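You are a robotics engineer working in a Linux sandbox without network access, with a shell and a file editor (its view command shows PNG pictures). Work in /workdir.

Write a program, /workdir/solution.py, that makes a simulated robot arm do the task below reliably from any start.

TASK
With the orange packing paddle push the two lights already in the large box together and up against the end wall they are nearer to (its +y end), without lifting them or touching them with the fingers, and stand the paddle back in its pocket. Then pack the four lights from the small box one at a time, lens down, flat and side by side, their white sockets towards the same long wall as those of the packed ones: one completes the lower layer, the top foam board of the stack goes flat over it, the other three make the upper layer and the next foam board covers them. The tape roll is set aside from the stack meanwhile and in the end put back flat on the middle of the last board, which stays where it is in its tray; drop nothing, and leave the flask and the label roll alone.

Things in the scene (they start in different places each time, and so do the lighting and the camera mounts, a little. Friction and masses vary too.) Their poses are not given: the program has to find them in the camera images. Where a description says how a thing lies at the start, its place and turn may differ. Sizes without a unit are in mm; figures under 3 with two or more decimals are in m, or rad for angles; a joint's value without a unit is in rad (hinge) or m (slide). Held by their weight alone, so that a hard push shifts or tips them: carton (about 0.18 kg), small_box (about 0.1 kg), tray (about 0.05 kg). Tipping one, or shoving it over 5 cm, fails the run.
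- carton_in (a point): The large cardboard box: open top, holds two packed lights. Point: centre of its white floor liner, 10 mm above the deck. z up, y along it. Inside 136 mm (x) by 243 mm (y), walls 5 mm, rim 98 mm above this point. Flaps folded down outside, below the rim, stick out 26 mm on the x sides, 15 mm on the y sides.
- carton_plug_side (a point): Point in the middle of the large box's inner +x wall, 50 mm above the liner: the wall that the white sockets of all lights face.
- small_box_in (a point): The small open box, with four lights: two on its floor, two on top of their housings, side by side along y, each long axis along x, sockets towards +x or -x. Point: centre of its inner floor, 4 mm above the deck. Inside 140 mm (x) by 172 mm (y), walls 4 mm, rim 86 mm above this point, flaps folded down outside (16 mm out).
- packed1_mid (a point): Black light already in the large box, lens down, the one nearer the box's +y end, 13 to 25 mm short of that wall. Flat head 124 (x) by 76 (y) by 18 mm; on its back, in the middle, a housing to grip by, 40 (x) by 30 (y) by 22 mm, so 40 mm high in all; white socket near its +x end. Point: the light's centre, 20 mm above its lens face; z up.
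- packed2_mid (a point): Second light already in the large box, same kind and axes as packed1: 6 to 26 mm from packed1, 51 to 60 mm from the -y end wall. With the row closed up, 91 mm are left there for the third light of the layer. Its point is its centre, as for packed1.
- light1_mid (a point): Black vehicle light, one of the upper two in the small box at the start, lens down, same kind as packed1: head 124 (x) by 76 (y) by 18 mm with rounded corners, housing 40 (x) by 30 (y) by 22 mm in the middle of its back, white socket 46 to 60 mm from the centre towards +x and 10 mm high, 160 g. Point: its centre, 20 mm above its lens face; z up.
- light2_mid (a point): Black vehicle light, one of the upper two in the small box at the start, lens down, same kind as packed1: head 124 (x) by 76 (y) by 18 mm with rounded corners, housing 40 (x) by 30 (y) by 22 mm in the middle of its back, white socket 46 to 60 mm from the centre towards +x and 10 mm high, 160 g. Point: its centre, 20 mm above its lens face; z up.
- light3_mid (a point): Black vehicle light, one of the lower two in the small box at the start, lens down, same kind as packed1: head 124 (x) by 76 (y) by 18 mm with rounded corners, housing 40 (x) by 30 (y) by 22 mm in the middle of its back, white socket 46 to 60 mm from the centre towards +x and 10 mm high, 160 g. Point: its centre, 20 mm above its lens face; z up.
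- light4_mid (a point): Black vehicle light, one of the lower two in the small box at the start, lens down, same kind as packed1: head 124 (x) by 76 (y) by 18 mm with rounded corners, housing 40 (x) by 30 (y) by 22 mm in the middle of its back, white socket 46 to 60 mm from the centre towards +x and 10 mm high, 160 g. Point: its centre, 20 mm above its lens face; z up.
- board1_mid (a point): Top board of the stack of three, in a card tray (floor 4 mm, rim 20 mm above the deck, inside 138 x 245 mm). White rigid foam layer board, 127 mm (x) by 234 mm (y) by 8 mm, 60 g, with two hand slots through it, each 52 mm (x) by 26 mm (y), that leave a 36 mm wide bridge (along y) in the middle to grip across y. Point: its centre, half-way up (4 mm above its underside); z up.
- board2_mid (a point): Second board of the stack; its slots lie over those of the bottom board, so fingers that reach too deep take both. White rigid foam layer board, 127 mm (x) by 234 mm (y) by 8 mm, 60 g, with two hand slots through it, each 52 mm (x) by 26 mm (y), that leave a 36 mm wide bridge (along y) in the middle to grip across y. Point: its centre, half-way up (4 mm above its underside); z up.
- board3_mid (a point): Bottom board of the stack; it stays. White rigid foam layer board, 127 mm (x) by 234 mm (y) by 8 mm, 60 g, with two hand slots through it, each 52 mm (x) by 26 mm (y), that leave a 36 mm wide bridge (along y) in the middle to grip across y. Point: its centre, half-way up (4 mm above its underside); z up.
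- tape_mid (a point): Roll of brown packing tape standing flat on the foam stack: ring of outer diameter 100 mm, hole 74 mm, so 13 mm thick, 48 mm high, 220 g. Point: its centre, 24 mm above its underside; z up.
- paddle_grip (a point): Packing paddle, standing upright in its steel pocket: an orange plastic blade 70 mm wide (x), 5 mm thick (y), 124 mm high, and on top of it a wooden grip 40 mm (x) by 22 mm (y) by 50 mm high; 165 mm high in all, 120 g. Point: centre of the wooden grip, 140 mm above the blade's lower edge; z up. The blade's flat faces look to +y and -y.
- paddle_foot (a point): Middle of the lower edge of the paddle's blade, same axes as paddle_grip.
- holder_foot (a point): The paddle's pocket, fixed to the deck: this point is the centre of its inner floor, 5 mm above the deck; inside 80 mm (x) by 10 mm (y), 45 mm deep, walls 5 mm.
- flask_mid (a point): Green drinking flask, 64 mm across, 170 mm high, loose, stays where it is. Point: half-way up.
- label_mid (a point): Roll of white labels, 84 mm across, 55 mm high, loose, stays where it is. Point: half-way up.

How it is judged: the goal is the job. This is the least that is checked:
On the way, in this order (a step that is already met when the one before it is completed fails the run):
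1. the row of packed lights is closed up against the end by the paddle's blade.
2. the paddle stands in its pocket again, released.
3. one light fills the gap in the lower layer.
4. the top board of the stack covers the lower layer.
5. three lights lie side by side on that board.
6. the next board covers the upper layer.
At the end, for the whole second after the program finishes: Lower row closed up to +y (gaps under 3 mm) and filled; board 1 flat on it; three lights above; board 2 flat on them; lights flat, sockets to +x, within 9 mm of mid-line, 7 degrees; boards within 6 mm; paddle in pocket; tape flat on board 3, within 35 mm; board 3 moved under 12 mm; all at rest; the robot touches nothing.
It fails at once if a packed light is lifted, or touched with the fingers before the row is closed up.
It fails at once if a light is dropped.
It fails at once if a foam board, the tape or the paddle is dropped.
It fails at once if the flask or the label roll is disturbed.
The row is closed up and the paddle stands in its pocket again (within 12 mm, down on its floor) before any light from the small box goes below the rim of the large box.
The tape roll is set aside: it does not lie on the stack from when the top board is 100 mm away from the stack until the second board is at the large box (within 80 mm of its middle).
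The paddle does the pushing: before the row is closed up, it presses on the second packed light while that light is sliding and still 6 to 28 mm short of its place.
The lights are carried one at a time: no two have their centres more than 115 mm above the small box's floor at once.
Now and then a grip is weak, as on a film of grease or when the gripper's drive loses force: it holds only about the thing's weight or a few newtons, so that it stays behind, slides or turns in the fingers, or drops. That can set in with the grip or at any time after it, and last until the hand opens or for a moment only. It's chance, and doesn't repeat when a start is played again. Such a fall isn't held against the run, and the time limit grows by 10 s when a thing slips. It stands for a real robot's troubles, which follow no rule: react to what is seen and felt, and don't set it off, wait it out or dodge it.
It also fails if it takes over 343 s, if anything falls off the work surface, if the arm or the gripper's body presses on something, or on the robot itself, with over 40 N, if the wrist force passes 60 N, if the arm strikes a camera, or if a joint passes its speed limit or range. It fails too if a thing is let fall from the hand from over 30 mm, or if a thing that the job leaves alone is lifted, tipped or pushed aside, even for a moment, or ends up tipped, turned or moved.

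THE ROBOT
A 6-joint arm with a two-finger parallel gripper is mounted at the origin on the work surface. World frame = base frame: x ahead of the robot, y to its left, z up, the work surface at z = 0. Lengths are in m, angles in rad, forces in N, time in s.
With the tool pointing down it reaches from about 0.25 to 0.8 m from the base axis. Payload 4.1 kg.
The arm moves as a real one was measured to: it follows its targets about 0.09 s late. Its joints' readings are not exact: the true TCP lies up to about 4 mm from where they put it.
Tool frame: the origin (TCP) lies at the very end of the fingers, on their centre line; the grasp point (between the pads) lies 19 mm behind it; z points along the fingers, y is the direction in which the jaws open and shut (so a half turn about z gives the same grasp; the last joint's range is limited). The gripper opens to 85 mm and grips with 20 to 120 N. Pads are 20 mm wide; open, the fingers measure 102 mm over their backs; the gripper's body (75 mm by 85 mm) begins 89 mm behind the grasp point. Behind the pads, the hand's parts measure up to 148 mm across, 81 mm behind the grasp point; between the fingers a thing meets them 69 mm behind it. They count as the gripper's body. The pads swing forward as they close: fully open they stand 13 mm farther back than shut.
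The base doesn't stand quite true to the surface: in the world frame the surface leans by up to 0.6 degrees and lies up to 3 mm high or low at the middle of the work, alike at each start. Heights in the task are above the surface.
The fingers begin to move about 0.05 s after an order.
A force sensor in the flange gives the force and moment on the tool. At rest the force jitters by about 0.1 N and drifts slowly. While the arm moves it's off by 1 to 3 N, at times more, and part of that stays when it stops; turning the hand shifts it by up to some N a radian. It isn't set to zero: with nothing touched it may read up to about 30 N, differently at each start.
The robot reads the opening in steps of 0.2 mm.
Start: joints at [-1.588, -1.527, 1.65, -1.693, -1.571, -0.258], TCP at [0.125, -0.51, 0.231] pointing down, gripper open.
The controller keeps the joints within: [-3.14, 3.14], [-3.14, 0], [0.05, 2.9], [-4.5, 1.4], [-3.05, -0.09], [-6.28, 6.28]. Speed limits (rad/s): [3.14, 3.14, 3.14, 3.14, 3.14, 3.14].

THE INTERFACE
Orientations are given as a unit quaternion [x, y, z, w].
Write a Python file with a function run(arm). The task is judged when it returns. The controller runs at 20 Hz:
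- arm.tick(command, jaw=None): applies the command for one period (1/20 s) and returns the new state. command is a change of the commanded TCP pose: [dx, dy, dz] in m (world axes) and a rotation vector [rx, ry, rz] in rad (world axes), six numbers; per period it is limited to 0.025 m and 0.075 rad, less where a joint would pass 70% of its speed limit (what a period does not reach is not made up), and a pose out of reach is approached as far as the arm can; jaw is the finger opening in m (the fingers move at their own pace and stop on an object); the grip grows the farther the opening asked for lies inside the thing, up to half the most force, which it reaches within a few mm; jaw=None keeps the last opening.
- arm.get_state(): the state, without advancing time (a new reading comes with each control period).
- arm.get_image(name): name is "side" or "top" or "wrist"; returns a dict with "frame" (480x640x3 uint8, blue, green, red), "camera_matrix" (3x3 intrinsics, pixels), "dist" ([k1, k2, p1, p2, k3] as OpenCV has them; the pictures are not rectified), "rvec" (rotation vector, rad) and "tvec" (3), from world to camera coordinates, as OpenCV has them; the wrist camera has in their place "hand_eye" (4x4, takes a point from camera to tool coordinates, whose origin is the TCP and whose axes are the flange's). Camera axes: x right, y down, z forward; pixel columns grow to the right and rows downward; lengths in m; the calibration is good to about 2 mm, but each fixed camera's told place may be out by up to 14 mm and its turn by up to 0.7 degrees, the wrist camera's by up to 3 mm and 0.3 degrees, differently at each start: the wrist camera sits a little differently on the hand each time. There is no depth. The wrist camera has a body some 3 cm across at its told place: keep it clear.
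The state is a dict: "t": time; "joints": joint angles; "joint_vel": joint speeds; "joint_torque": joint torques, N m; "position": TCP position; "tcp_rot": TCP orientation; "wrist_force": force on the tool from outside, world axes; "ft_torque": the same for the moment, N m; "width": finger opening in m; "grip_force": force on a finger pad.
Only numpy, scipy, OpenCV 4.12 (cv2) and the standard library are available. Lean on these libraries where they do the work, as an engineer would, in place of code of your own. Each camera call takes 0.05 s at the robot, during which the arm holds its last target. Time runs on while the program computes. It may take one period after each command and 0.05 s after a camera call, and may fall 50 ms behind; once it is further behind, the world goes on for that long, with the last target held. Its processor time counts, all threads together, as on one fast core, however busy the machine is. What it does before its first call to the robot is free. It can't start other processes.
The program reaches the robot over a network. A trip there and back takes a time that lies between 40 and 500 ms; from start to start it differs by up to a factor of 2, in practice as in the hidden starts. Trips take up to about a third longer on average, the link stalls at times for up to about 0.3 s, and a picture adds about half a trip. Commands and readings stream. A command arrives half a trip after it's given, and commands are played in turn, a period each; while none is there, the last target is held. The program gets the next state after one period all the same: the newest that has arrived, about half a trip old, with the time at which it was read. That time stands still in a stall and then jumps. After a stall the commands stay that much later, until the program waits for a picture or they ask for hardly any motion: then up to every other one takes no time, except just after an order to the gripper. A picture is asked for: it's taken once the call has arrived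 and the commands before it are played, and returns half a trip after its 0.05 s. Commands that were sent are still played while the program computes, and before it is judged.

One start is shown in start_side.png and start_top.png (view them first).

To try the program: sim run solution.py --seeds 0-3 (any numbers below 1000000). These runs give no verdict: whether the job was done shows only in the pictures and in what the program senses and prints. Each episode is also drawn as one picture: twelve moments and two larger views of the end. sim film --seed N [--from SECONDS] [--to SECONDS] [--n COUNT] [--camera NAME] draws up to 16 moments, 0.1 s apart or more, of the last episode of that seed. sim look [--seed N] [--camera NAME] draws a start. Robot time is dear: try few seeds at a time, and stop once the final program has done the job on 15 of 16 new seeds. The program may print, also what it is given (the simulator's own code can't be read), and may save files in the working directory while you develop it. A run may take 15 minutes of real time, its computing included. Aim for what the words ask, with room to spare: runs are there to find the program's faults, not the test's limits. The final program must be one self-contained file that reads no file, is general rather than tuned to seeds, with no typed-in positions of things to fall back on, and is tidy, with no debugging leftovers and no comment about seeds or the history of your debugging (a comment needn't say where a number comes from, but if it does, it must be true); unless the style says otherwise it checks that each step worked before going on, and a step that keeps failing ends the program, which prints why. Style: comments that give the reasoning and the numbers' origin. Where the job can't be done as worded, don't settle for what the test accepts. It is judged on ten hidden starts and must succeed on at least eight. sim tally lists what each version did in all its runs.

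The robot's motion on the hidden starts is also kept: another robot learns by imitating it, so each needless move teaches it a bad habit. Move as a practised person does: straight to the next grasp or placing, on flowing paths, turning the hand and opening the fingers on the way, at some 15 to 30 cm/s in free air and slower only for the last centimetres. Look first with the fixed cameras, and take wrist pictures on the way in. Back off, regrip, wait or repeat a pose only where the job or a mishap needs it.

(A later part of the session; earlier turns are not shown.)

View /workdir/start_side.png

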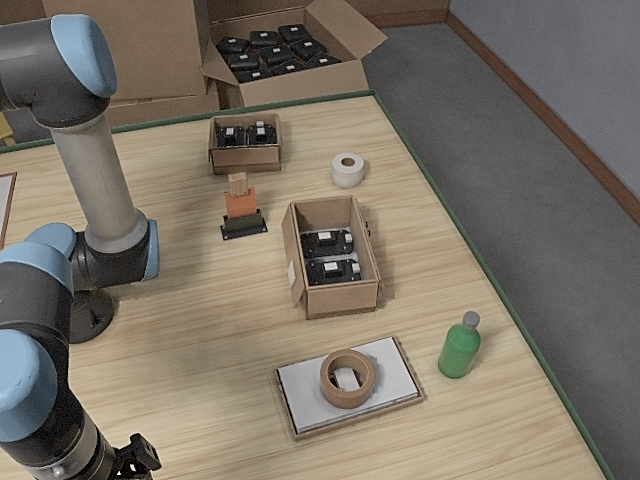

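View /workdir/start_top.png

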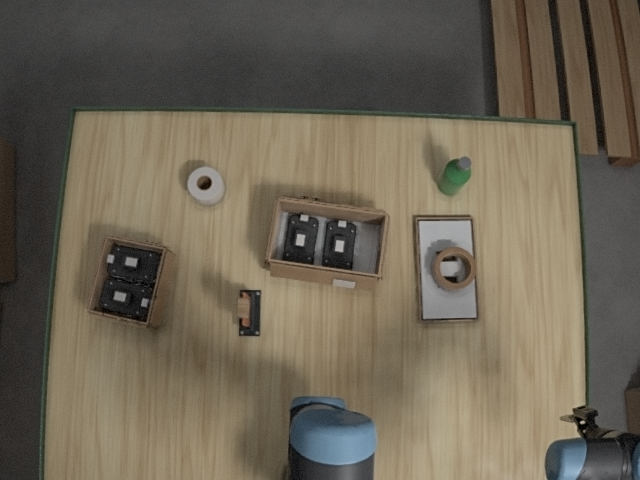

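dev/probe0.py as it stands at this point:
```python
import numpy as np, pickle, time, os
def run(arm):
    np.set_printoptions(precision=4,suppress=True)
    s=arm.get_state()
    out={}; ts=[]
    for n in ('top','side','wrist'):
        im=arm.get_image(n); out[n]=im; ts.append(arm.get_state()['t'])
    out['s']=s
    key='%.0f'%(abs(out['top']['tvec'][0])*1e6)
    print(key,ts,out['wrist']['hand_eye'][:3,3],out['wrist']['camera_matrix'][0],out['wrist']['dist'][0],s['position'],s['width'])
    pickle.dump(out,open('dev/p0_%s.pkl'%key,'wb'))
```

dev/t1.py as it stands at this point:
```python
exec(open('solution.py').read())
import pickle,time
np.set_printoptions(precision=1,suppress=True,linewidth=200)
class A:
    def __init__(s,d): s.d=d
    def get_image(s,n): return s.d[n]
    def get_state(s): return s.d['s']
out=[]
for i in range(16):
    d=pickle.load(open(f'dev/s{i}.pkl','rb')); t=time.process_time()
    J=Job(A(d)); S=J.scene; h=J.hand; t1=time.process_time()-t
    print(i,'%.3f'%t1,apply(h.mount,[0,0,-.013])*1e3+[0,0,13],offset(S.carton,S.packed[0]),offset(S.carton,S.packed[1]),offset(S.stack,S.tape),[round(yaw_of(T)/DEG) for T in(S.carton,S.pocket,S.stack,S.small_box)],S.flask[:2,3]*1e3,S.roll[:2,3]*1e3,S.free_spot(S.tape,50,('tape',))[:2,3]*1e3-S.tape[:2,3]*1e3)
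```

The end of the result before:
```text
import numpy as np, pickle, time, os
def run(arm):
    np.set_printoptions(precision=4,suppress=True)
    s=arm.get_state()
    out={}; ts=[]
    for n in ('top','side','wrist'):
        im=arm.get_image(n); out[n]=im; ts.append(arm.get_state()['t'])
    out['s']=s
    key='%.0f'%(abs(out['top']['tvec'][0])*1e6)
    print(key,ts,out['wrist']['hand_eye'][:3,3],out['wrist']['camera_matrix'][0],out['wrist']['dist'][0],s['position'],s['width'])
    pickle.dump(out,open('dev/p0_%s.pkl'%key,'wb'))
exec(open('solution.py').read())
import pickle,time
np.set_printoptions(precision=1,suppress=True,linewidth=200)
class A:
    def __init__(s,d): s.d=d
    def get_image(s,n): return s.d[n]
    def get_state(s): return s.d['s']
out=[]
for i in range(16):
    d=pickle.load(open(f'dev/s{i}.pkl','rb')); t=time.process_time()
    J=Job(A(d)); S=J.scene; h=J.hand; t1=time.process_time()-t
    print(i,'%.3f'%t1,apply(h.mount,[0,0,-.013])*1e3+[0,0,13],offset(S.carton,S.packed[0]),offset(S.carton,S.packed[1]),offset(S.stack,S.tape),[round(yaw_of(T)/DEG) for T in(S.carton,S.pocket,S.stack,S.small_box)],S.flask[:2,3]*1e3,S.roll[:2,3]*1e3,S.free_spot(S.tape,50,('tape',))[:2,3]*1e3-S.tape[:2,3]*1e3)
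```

```bash
cd /workdir && cat > dev/probe2.py <<'E'
import pickle
def run(arm):
    out={'s':arm.get_state(),'top':arm.get_image('top'),'wrist':arm.get_image('wrist')}
    key='%.0f'%(abs(out['top']['tvec'][0])*1e7)
    print('KEY',key)
    pickle.dump(out,open('dev/p0_%s.pkl'%key,'wb'))
E
time sim run dev/probe2.py --seeds 100-135 > dev/out.txt 2>&1; python3 - <<'P'
import re,os
for l in open('/workdir/dev/out.txt'):
    m=re.match(r'seed (\d+):',l)
    if m: seed=m.group(1)
    m=re.search(r'KEY (\d+)',l)
    if m: os.rename('/workdir/dev/p0_%s.pkl'%m.group(1),'/workdir/dev/s%s.pkl'%seed)
P
cat > dev/t10.py <<'E'
exec(open('solution.py').read())
import pickle,sys
np.set_printoptions(precision=0,suppress=True,linewidth=220)
class A:
    def __init__(s,d): s.d=d
    def get_image(s,n): return s.d[n]
    def get_state(s): return s.d['s']
out=[]
for i in eval(sys.argv[1]):
    d=pickle.load(open(f'dev/s{i}.pkl','rb')); shot=d['top']
    v=View(shot,inv(rigid(np.ravel(shot["tvec"]),np.ravel(shot["rvec"])))); f=shot['frame'].copy()
    try:
        J=Job(A(d)); S=J.scene; h=J.hand
        print(i,offset(S.carton,S.packed[0]),offset(S.carton,S.packed[1]),offset(S.stack,S.tape),offset(S.loose[0],S.loose[1]),[round(yaw_of(T)/DEG) for T in(S.carton,S.pocket,S.stack,S.small_box)],S.pocket[:2,3]*1e3,S.flask[:2,3]*1e3,S.roll[:2,3]*1e3,S.free_spot(S.tape,50,('tape',))[:2,3]*1e3)
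        for m,T in [(CARTON,S.carton),(BOARD,S.stack@shift(z=16)),(TAPE,S.tape),(ROLL,S.roll),(POCKET,S.pocket),(circle(64,90,0,0,20),S.flask),(rectangle((140,172),86,0,0,10),S.small_box),(circle(100,0,0,0,12),S.free_spot(S.tape,50,('tape',)))]+[(LIGHT,T) for T in S.packed+S.loose[:2]]:
            for p in v.project(apply(T,m[:,:3])).round().astype(int):
                if 0<=p[0]<640 and 0<=p[1]<480: f[p[1],p[0]]=(255,0,0) if m is not POCKET else (0,255,0)
    except Failure as e: print(i,'FAIL',e)
    f=f[130:380,90:570].copy(); cv2.putText(f,str(i),(5,20),0,.7,(255,255,0),2); out.append(f)
cv2.imwrite('dev/m.png',np.vstack([np.hstack(out[r:r+4]) for r in range(0,len(out),4)]))
E
python3 dev/t10.py "range(100,136)"
```

View /workdir/dev/m.png

```text
100 [ 1. 64.  0.] [  1. -26.   0.] [ 5. 25. 24.] [ 3. 83.  0.] [-6, 8, -109, 100] [405. 109.] [720. 243.] [ 670. -296.] [ 515. -270.]
101 [-1. 61.  0.] [  1. -27.   0.] [ 15. -30.  24.] [ -6. -84.   0.] [1, -2, 94, 86] [421.  92.] [651. 263.] [ 747. -288.] [305. 540.]
102 [-2. 67.  0.] [ -0. -28.  -0.] [ 10. -10.  24.] [ -2. -84.   0.] [-3, 7, 93, -88] [436. 211.] [730. 270.] [ 834. -239.] [440. 540.]
103 [-1. 67.  0.] [  1. -29.   0.] [ -5. -15.  24.] [  3. -83.   0.] [5, -4, 97, -86] [ 424. -106.] [711. 312.] [ 702. -246.] [ 485. -450.]
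104 [-1. 65.  0.] [ -0. -29.  -0.] [ -5. -25.  24.] [ -5. -82.   0.] [-5, -2, -95, 88] [ 393. -108.] [ 677. -226.] [679. 264.] [ 275. -375.]
105 [-0. 67. -0.] [ -1. -26.   0.] [ 5.  5. 24.] [ 7. 81.  0.] [-1, -1, 107, 92] [433. -90.] [707. 303.] [ 740. -304.] [380. 540.]
106 [-1. 64.  0.] [ -2. -26.   0.] [10. 10. 24.] [  4. -84.   0.] [-1, 4, -94, -97] [ 432. -146.] [ 718. -315.] [752. 288.] [ 440. -540.]
107 [ 1. 64.  0.] [  2. -26.   0.] [-10. -20.  24.] [ 3. 83.  0.] [3, -4, -99, 101] [446. 102.] [ 720. -283.] [808. 332.] [485. 495.]
108 [-1. 61.  0.] [  0. -27.  -0.] [  5. -10.  24.] [ 1. 85.  0.] [-2, -3, -90, -82] [365. 202.] [661. 279.] [ 740. -278.] [410. 510.]
109 [-2. 65.  0.] [ -3. -28.   0.] [ -5. -30.  24.] [ 9. 83.  0.] [-2, 8, -103, -89] [418.  71.] [ 719. -285.] [734. 223.] [ 470. -300.]
110 [-0. 62.  0.] [ -0. -29.  -0.] [-5. 20. 24.] [  3. -83.   0.] [0, -1, -90, -85] [414.  55.] [ 676. -288.] [694. 253.] [ 440. -540.]
111 [-1. 67.  0.] [  1. -28.  -0.] [  5. -15.  24.] [  6. -83.   0.] [1, -4, 96, -81] [449.   5.] [728. 219.] [ 745. -320.] [ 485. -240.]
112 [-1. 63. -0.] [ -2. -28.   0.] [-5. 15. 24.] [-3. 81.  0.] [-6, -5, 101, -96] [407. 187.] [ 713. -245.] [723. 296.] [ 515. -465.]
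113 [-2. 68. -0.] [ -2. -28.   0.] [  5. -15.  24.] [ 4. 86.  0.] [1, 5, 92, -99] [436. -45.] [ 702. -238.] [709. 235.] [500. 465.]
114 [ 0. 63.  0.] [ -1. -28.   0.] [ 5.  0. 24.] [-1. 87.  0.] [3, 6, -89, 90] [ 431. -135.] [ 705. -260.] [711. 247.] [ 515. -420.]
115 [-1. 68.  0.] [ -2. -29.   0.] [-10.  -5.  24.] [-4. 84.  0.] [4, 2, -97, -94] [431. -99.] [716. 263.] [ 683. -275.] [470. 510.]
116 [-0. 62.  0.] [ -3. -28.   0.] [ 5. -5. 24.] [ 0. 83.  0.] [6, 7, -97, -89] [ 363. -179.] [646. 259.] [ 673. -303.] [395. 285.]
117 [-3. 66. -0.] [ -1. -30.   0.] [  5. -10.  24.] [  3. -84.   0.] [-3, 3, -90, -95] [371. 210.] [ 710. -288.] [722. 274.] [410. 495.]
118 [ 1. 64. -0.] [ -2. -28.   0.] [ -5. -10.  24.] [ -1. -83.   0.] [-4, 0, 104, -81] [456.  12.] [ 697. -225.] [710. 268.] [545. 255.]
119 [-3. 66. -0.] [ -0. -26.   0.] [ 0. 25. 24.] [  1. -85.   0.] [-5, -6, 111, -102] [436.  36.] [ 679. -243.] [732. 258.] [ 515. -420.]
120 [-2. 63.  0.] [  0. -27.   0.] [ 5. 25. 24.] [-1. 81.  0.] [2, 0, -103, -94] [424.  12.] [ 724. -295.] [683. 237.] [ 515. -300.]
121 [-1. 66.  0.] [  0. -28.   0.] [  5. -30.  24.] [  0. -81.   0.] [1, 3, 97, -92] [398. 161.] [657. 226.] [ 677. -256.] [275. 540.]
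122 [-1. 63.  0.] [  1. -28.   0.] [-0.  5. 24.] [-3. 83.  0.] [-5, -5, -96, -99] [442. 144.] [692. 223.] [ 714. -291.] [ 335. -375.]
123 [-2. 64. -0.] [ -2. -28.   0.] [  5. -20.  24.] [ 1. 84.  0.] [-4, 8, -95, 84] [458. 153.] [ 696. -219.] [751. 251.] [440. 465.]
124 [-1. 64. -0.] [ -1. -29.   0.] [ -5. -20.  24.] [  7. -83.   0.] [3, 2, -98, -88] [432. 142.] [ 726. -258.] [764. 319.] [ 545. -210.]
125 [-3. 60.  0.] [ -3. -27.  -0.] [-10. -20.  24.] [-8. 87.  0.] [-4, -3, 109, -82] [ 440. -129.] [717. 298.] [ 674. -252.] [515. 315.]
126 [ 1. 68. -0.] [ -1. -28.   0.] [  0. -20.  24.] [  2. -85.   0.] [7, -6, -106, 99] [ 427. -162.] [ 666. -266.] [715. 262.] [ 305. -390.]
127 [ 0. 68.  0.] [  1. -26.  -0.] [  5. -15.  24.] [ -1. -86.   0.] [5, 1, -101, -82] [401. 173.] [ 746. -236.] [692. 326.] [ 395. -480.]
128 [ 1. 66. -0.] [ -3. -26.   0.] [  0. -20.  24.] [ 5. 81.  0.] [-1, 9, -92, 99] [450. -30.] [ 732. -220.] [679. 283.] [ 515. -465.]
129 [-1. 68.  0.] [  0. -29.   0.] [-0. 25. 24.] [  1. -86.   0.] [6, 5, 100, -94] [485. 204.] [714. 252.] [ 704. -320.] [305. 450.]
130 [-1. 64.  0.] [ -2. -30.   0.] [-5. 10. 24.] [-1. 85.  0.] [-1, 0, 97, 91] [426. 203.] [ 705. -233.] [680. 281.] [ 545. -420.]
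131 [-2. 66.  0.] [  0. -25.   0.] [-5.  5. 24.] [-3. 82.  0.] [-5, 8, 94, 91] [410.  67.] [722. 222.] [ 724. -241.] [ 410. -225.]
132 [ 0. 61. -0.] [ -1. -28.   0.] [  0. -20.  24.] [ -0. -83.   0.] [5, 4, 96, 101] [416. 122.] [702. 270.] [ 730. -242.] [ 395. -285.]
133 [ 0. 63.  0.] [  0. -29.   0.] [ 5. 15. 24.] [ -4. -84.   0.] [1, 5, 111, 98] [448. -94.] [ 732. -216.] [730. 291.] [560. 300.]
134 [-3. 64.  0.] [ -1. -26.  -0.] [ 5. 10. 24.] [ 5. 86.  0.] [4, -4, -95, -86] [427.  87.] [673. 226.] [ 704. -222.] [ 455. -525.]
135 [-2. 62. -0.] [ -0. -26.   0.] [  0. -10.  24.] [-4. 82.  0.] [7, 9, -104, -90] [413.  13.] [ 673. -328.] [726. 236.] [ 455. -285.]

real	2m11.266s
user	0m0.061s
sys	0m0.025s
```

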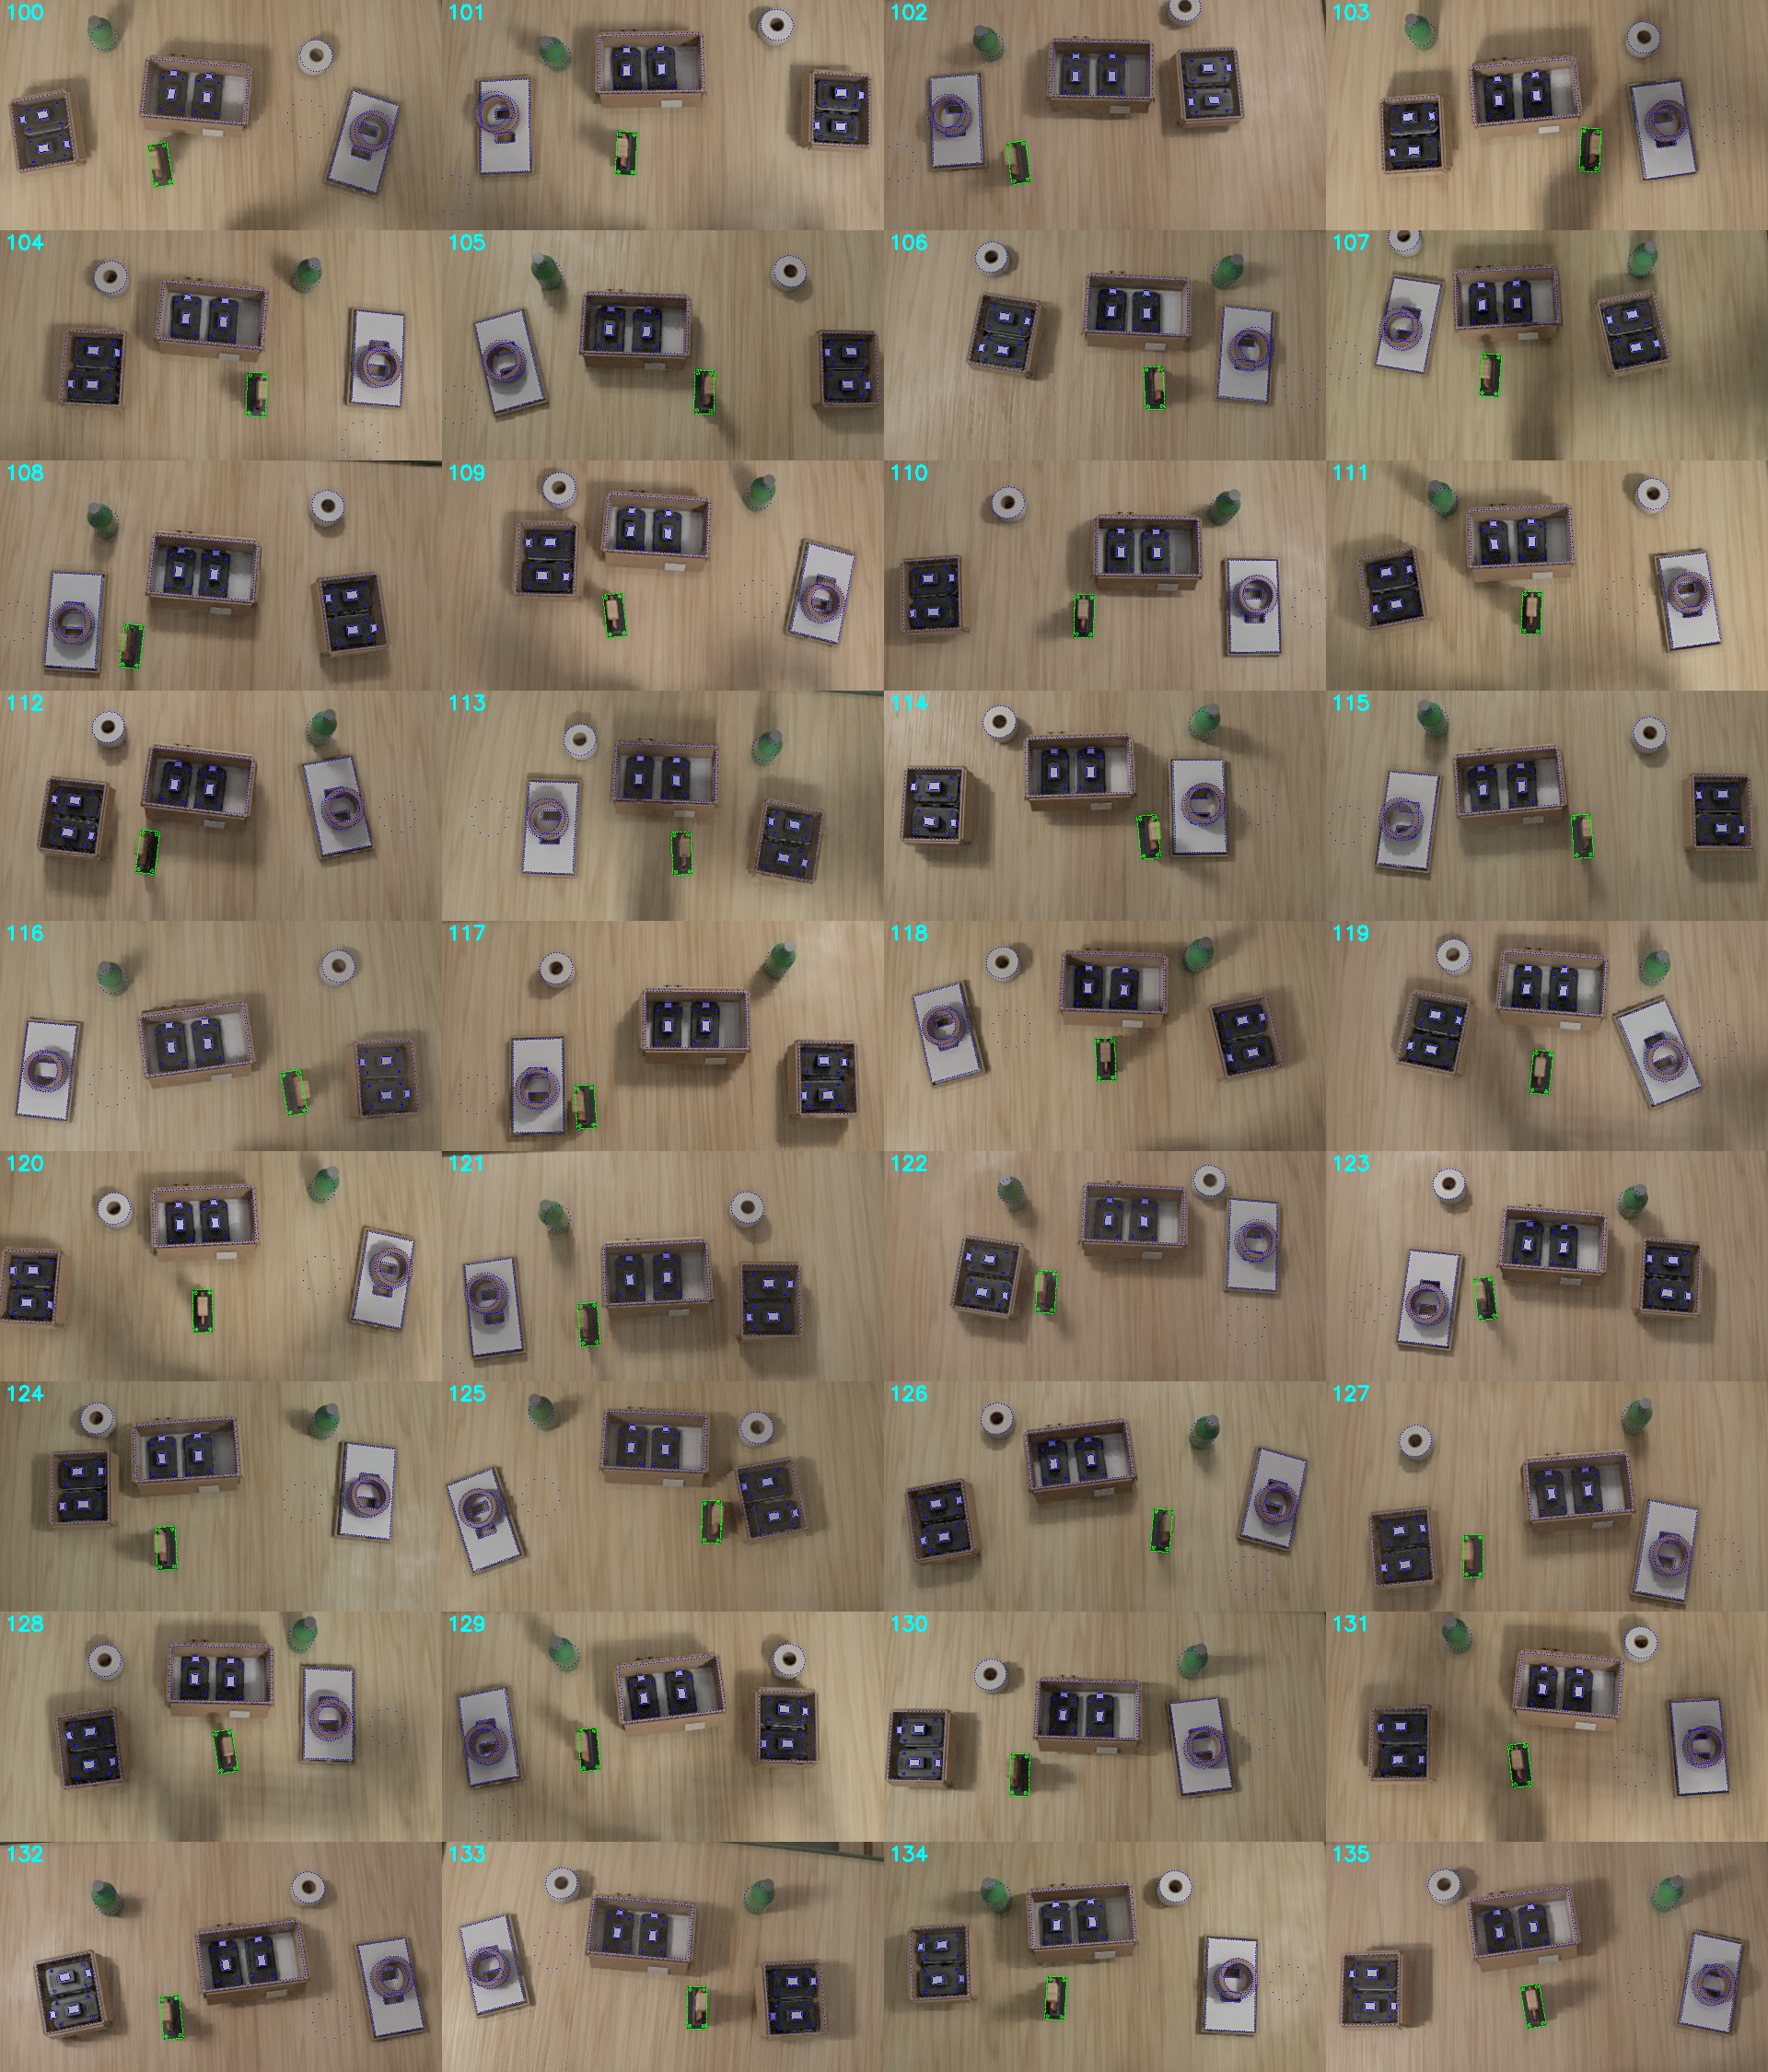

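```bash
cd /workdir && cat > dev/t11.py <<'E'
exec(open('solution.py').read())
import pickle,sys
np.set_printoptions(precision=0,suppress=True,linewidth=220)
class A:
    def __init__(s,d): s.d=d
    def get_image(s,n): return s.d[n]
    def get_state(s): return s.d['s']
for i in eval(sys.argv[1]):
    J=Job(A(pickle.load(open(f'dev/s{i}.pkl','rb')))); S=J.scene; h=J.hand; row=[]; fl=[]; zs=[]; yaws=[]
    def go(q):
        p=J.arc(q); fl.append(min(J.room([x]) for x in p[76:-8:3])); zs.append(p[:,2].max()*1e3); h.q=q; yaws.append(q[3]/DEG)
    def move(kind,T,place,target=None,turn=False,hov=None):
        J.kind=kind; J.grasp=g=J.choose_grasp(T,target); h.loaded=False
        go(J.above(drawn_back(J.aim(T@g.tool),45),25,25)); h.jaw=g.opening
        a=J.room_at_work(T@g.tool,g.opening); h.q=J.aim(T@g.tool); h.jaw=g.width-10; h.loaded=True; J.in_hand=inv(g.tool); J.rest=T
        if turn: place=place@J.better_way_round(place)
        go(J.aim_load(at_height(place,hov*MM)))
        b=J.room_at_work(place@g.tool,g.width+10); h.q=J.aim_load(place); h.jaw=g.width+10; h.loaded=False
        row.append('%s %3.0f/%3.0f'%(kind.name[0],a,b))
    move(A_PADDLE,S.pocket,J.in_carton(0,-92,7),S.pocket,True,126); h.q=J.aim(S.pocket@J.grasp.tool)
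    L=lambda k,y,z: move(A_LIGHT,S.loose[k],J.in_carton(0,y,z),hov=126)
    L(0,-75,0); spot=S.free_spot(S.tape,50,('tape',)); p=pose(*spot[:3,3],yaw_of(S.tape)); move(A_TAPE,S.tape,p,p,hov=25); S.tape=p
    move(A_BOARD,S.stack@shift(z=16),J.in_carton(0,0,40),None,True,133); L(1,80,48);L(2,0,48);L(3,-79,48)
    move(A_BOARD,S.stack@shift(z=8),J.in_carton(0,0,88),None,True,133); p=pose(*(S.stack@shift(z=8))[:3,3],yaw_of(S.tape)); move(A_TAPE,S.tape,p,p,hov=37)
    print('%3d'%i,' '.join(row),'| flight room %.0f (leg %d) top %.0f yaw %.0f..%.0f'%(min(fl),np.argmin(fl),max(zs),min(yaws),max(yaws)))
E
python3 dev/t11.py "[*range(16),*range(100,136)]"
```

```text
  0 p  67/ 21 l  24/ 11 t 122/ 63 b  89/ 48 l  24/ 27 l  20/ 27 l  20/ 27 b  85/ 58 t  51/ 79 | flight room 11 (leg 17) top 243 yaw -97..86
  1 p  25/ 21 l  25/ 11 t 115/ 65 b  89/ 48 l  25/ 27 l  20/ 27 l  20/ 27 b  78/ 58 t  58/ 39 | flight room 11 (leg 17) top 243 yaw -88..96
  2 p  42/ 21 l  26/ 11 t 103/ 74 b  89/ 48 l  26/ 27 l  20/ 27 l  20/ 27 b  81/ 58 t  57/144 | flight room 11 (leg 17) top 243 yaw -96..85
  3 p  63/ 21 l  26/ 11 t  99/180 b  89/ 48 l  26/ 27 l  20/ 27 l  20/ 27 b  81/ 58 t 180/ 44 | flight room 11 (leg 17) top 243 yaw -89..97
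  4 p  67/ 21 l  26/ 11 t 103/225 b  88/ 48 l  26/ 27 l  20/ 27 l  20/ 27 b  81/ 58 t 211/ 81 | flight room 11 (leg 17) top 243 yaw -97..90
  5 p  35/ 21 l  26/ 11 t 134/288 b  89/ 48 l  25/ 27 l  20/ 27 l  20/ 27 b  81/ 58 t 249/ 87 | flight room 11 (leg 17) top 243 yaw -100..86
  6 p  67/ 21 l  25/ 11 t  73/ 88 b  88/ 48 l  25/ 27 l  20/ 27 l  20/ 27 b  78/ 58 t 106/ 56 | flight room 11 (leg 17) top 243 yaw -91..98
  7 p  57/ 21 l  22/ 11 t  76/111 b  89/ 48 l  22/ 27 l  20/ 27 l  20/ 27 b  81/ 58 t  96/ 91 | flight room 11 (leg 17) top 243 yaw -107..88
  8 p  67/ 21 l  27/ 11 t 108/ 27 b  88/ 48 l  26/ 27 l  20/ 27 l  20/ 27 b  81/ 58 t  36/137 | flight room 11 (leg 17) top 243 yaw -93..94
  9 p  65/ 21 l  26/ 11 t 117/193 b  89/ 48 l  25/ 27 l  20/ 27 l  20/ 27 b  81/ 58 t 210/141 | flight room 11 (leg 17) top 243 yaw -101..94
 10 p  59/ 21 l  25/ 11 t  69/ 97 b  69/ 48 l  25/ 27 l  20/ 27 l  20/ 27 b  25/ 58 t 151/ 88 | flight room 11 (leg 17) top 243 yaw -100..85
 11 p  59/ 21 l  26/ 11 t  54/140 b  77/ 48 l  25/ 27 l  20/ 27 l  20/ 27 b  52/ 58 t 106/ 26 | flight room 11 (leg 17) top 243 yaw -96..89
 12 p  64/ 21 l  23/ 11 t  73/136 b  89/ 48 l  23/ 27 l  20/ 27 l  20/ 27 b  83/ 58 t 144/ 93 | flight room 11 (leg 17) top 243 yaw -100..85
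 13 p  67/ 21 l  27/ 11 t  86/249 b  93/ 48 l  26/ 27 l  20/ 27 l  20/ 27 b  78/ 58 t 250/ 48 | flight room 11 (leg 17) top 243 yaw -93..108
 14 p  59/ 21 l  27/ 11 t  83/ 25 b  89/ 48 l  26/ 27 l  20/ 27 l  20/ 27 b  81/ 58 t  50/120 | flight room 11 (leg 17) top 243 yaw -105..95
 15 p  62/ 21 l  26/ 11 t  70/184 b  57/ 48 l  26/ 27 l  20/ 27 l  20/ 27 b  82/ 58 t 200/ 33 | flight room 11 (leg 17) top 243 yaw -96..87
100 p  60/ 21 l  26/ 11 t 103/ 33 b  89/ 48 l  25/ 27 l  20/ 27 l  20/ 27 b  81/ 58 t  27/123 | flight room 11 (leg 17) top 243 yaw -109..84
101 p  67/ 21 l  24/ 11 t  67/293 b  96/ 48 l  24/ 27 l  20/ 27 l  20/ 27 b  96/ 58 t 282/ 56 | flight room 11 (leg 17) top 243 yaw -89..94
102 p  67/ 21 l  26/ 11 t  43/232 b  86/ 48 l  26/ 27 l  20/ 27 l  20/ 27 b  65/ 58 t 183/ 48 | flight room 11 (leg 17) top 243 yaw -93..93
103 p  31/ 21 l  25/ 11 t  75/133 b  67/ 48 l  25/ 27 l  20/ 27 l  20/ 27 b  81/ 58 t 146/ 44 | flight room 11 (leg 17) top 273 yaw -85..97
104 p  62/ 21 l  25/ 11 t 142/199 b  89/ 48 l  25/ 27 l  20/ 27 l  20/ 27 b  89/ 58 t 131/122 | flight room 11 (leg 17) top 243 yaw -95..85
105 p  37/ 21 l  24/ 11 t  82/227 b  86/ 48 l  23/ 27 l  20/ 27 l  20/ 27 b  81/ 58 t 205/ 63 | flight room 11 (leg 17) top 243 yaw -91..107
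106 p  67/ 21 l  25/ 11 t  37/198 b  78/ 48 l  25/ 27 l  20/ 27 l  20/ 27 b  78/ 58 t 196/ 39 | flight room 11 (leg 17) top 243 yaw -94..89
107 p  64/ 21 l  26/ 11 t  92/192 b  64/ 48 l  26/ 27 l  20/ 27 l  20/ 27 b  64/ 58 t 185/ 29 | flight room 11 (leg 17) top 243 yaw -99..93
108 p  63/ 21 l  26/ 11 t  73/193 b  77/ 48 l  26/ 27 l  20/ 27 l  20/ 27 b  34/ 58 t 249/ 97 | flight room 11 (leg 17) top 243 yaw -92..90
109 p  43/ 21 l  23/ 11 t 152/ 84 b  89/ 48 l  22/ 27 l  20/ 27 l  20/ 27 b  81/ 58 t  27/154 | flight room 11 (leg 17) top 243 yaw -103..92
110 p  52/ 21 l  26/ 11 t  65/185 b  86/ 48 l  25/ 27 l  20/ 27 l  20/ 27 b  81/ 58 t 183/ 39 | flight room 11 (leg 17) top 243 yaw -90..90
111 p  66/ 21 l  24/ 11 t 103/ 76 b  89/ 48 l  24/ 27 l  20/ 27 l  20/ 27 b  81/ 58 t  27/144 | flight room 11 (leg 17) top 243 yaw -89..96
112 p  64/ 21 l  26/ 11 t  40/135 b  74/ 48 l  25/ 27 l  20/ 27 l  20/ 27 b  74/ 58 t 143/ 45 | flight room 11 (leg 17) top 243 yaw -96..101
113 p  67/ 21 l  25/ 11 t  76/164 b  89/ 48 l  24/ 27 l  20/ 27 l  20/ 27 b  78/ 58 t 143/ 39 | flight room 11 (leg 17) top 243 yaw -89..92
114 p  60/ 21 l  27/ 11 t  37/ 99 b  57/ 48 l  26/ 27 l  20/ 27 l  20/ 27 b  36/ 58 t 158/ 68 | flight room 11 (leg 17) top 243 yaw -89..93
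115 p  28/ 21 l  25/ 11 t  75/195 b  72/ 48 l  25/ 27 l  20/ 27 l  20/ 27 b  72/ 58 t 172/ 35 | flight room 11 (leg 17) top 243 yaw -97..94
116 p  61/ 21 l  27/ 11 t 137/ 51 b  88/ 48 l  27/ 27 l  20/ 27 l  20/ 27 b  81/ 58 t  60/185 | flight room 11 (leg 17) top 243 yaw -97..98
117 p  41/ 21 l  26/ 11 t  51/207 b  44/ 48 l  25/ 27 l  20/ 27 l  20/ 27 b  16/ 58 t 227/ 64 | flight room 11 (leg 17) top 243 yaw -93..90
118 p  66/ 21 l  27/ 11 t  95/ 41 b  89/ 48 l  26/ 27 l  20/ 27 l  20/ 27 b  81/ 58 t  26/ 91 | flight room 11 (leg 17) top 243 yaw -94..104
119 p  67/ 21 l  26/ 11 t  57/ 81 b  71/ 48 l  26/ 27 l  20/ 27 l  20/ 27 b  71/ 58 t  85/ 39 | flight room 11 (leg 17) top 243 yaw -95..175
120 p  67/ 21 l  27/ 11 t 115/ 50 b  89/ 48 l  26/ 27 l  20/ 27 l  20/ 27 b  81/ 58 t  41/139 | flight room 11 (leg 17) top 243 yaw -103..92
121 p   9/ 21 l  27/ 11 t 107/292 b  93/ 48 l  27/ 27 l  20/ 27 l  20/ 27 b  93/ 58 t 245/ 97 | flight room 11 (leg 17) top 243 yaw -89..97
122 p  25/ 21 l  26/ 11 t  73/112 b  77/ 48 l  26/ 27 l  20/ 27 l  20/ 27 b  69/ 58 t 127/ 59 | flight room 11 (leg 17) top 243 yaw -96..85
123 p  30/ 21 l  26/ 11 t  50/185 b  30/ 48 l  26/ 27 l  20/ 27 l  20/ 27 b  63/ 58 t 248/ 84 | flight room 11 (leg 17) top 243 yaw -95..86
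124 p  67/ 21 l  24/ 11 t  45/ 23 b  78/ 48 l  24/ 27 l  20/ 27 l  20/ 27 b  78/ 58 t  27/ 52 | flight room 11 (leg 17) top 243 yaw -98..97
125 p  25/ 21 l  23/ 11 t 124/ 44 b  88/ 48 l  23/ 27 l  20/ 27 l  20/ 27 b  81/ 58 t  40/147 | flight room 11 (leg 17) top 243 yaw -94..109
126 p  67/ 21 l  26/ 11 t 102/138 b  89/ 48 l  26/ 27 l  20/ 27 l  20/ 27 b  89/ 58 t  95/101 | flight room 11 (leg 17) top 243 yaw -106..97
127 p  37/ 21 l  26/ 11 t  55/138 b  53/ 48 l  26/ 27 l  20/ 27 l  20/ 27 b  53/ 58 t 129/ 39 | flight room 11 (leg 17) top 243 yaw -101..95
128 p  66/ 21 l  24/ 11 t  55/191 b  77/ 48 l  24/ 27 l  20/ 27 l  20/ 27 b  77/ 58 t 175/ 39 | flight room 11 (leg 17) top 243 yaw -92..89
129 p  48/ 21 l  26/ 11 t 153/171 b  92/ 48 l  26/ 27 l  20/ 27 l  20/ 27 b  92/ 58 t 133/114 | flight room 11 (leg 17) top 243 yaw -84..100
130 p  47/ 21 l  27/ 11 t  56/101 b  89/ 48 l  27/ 27 l  20/ 27 l  20/ 27 b  78/ 58 t  89/ 39 | flight room 11 (leg 17) top 243 yaw -91..97
131 p  67/ 21 l  25/ 11 t 151/ 27 b  89/ 48 l  25/ 27 l  20/ 27 l  20/ 27 b  81/ 58 t  27/ 88 | flight room 11 (leg 17) top 243 yaw -101..94
132 p  36/ 21 l  27/ 11 t 143/ 25 b  89/ 48 l  27/ 27 l  20/ 27 l  20/ 27 b  81/ 58 t  34/ 90 | flight room 11 (leg 17) top 243 yaw -85..96
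133 p  65/ 21 l  25/ 11 t 130/ 45 b  89/ 48 l  25/ 27 l  20/ 27 l  20/ 27 b  81/ 58 t  57/176 | flight room 11 (leg 17) top 243 yaw -89..111
134 p  67/ 21 l  24/ 11 t 117/221 b  89/ 48 l  24/ 27 l  20/ 27 l  20/ 27 b  81/ 58 t 225/121 | flight room 11 (leg 17) top 243 yaw -95..94
135 p  67/ 21 l  25/ 11 t  92/ 58 b  89/ 48 l  25/ 27 l  20/ 27 l  20/ 27 b  81/ 58 t  60/102 | flight room 11 (leg 17) top 243 yaw -104..97
```

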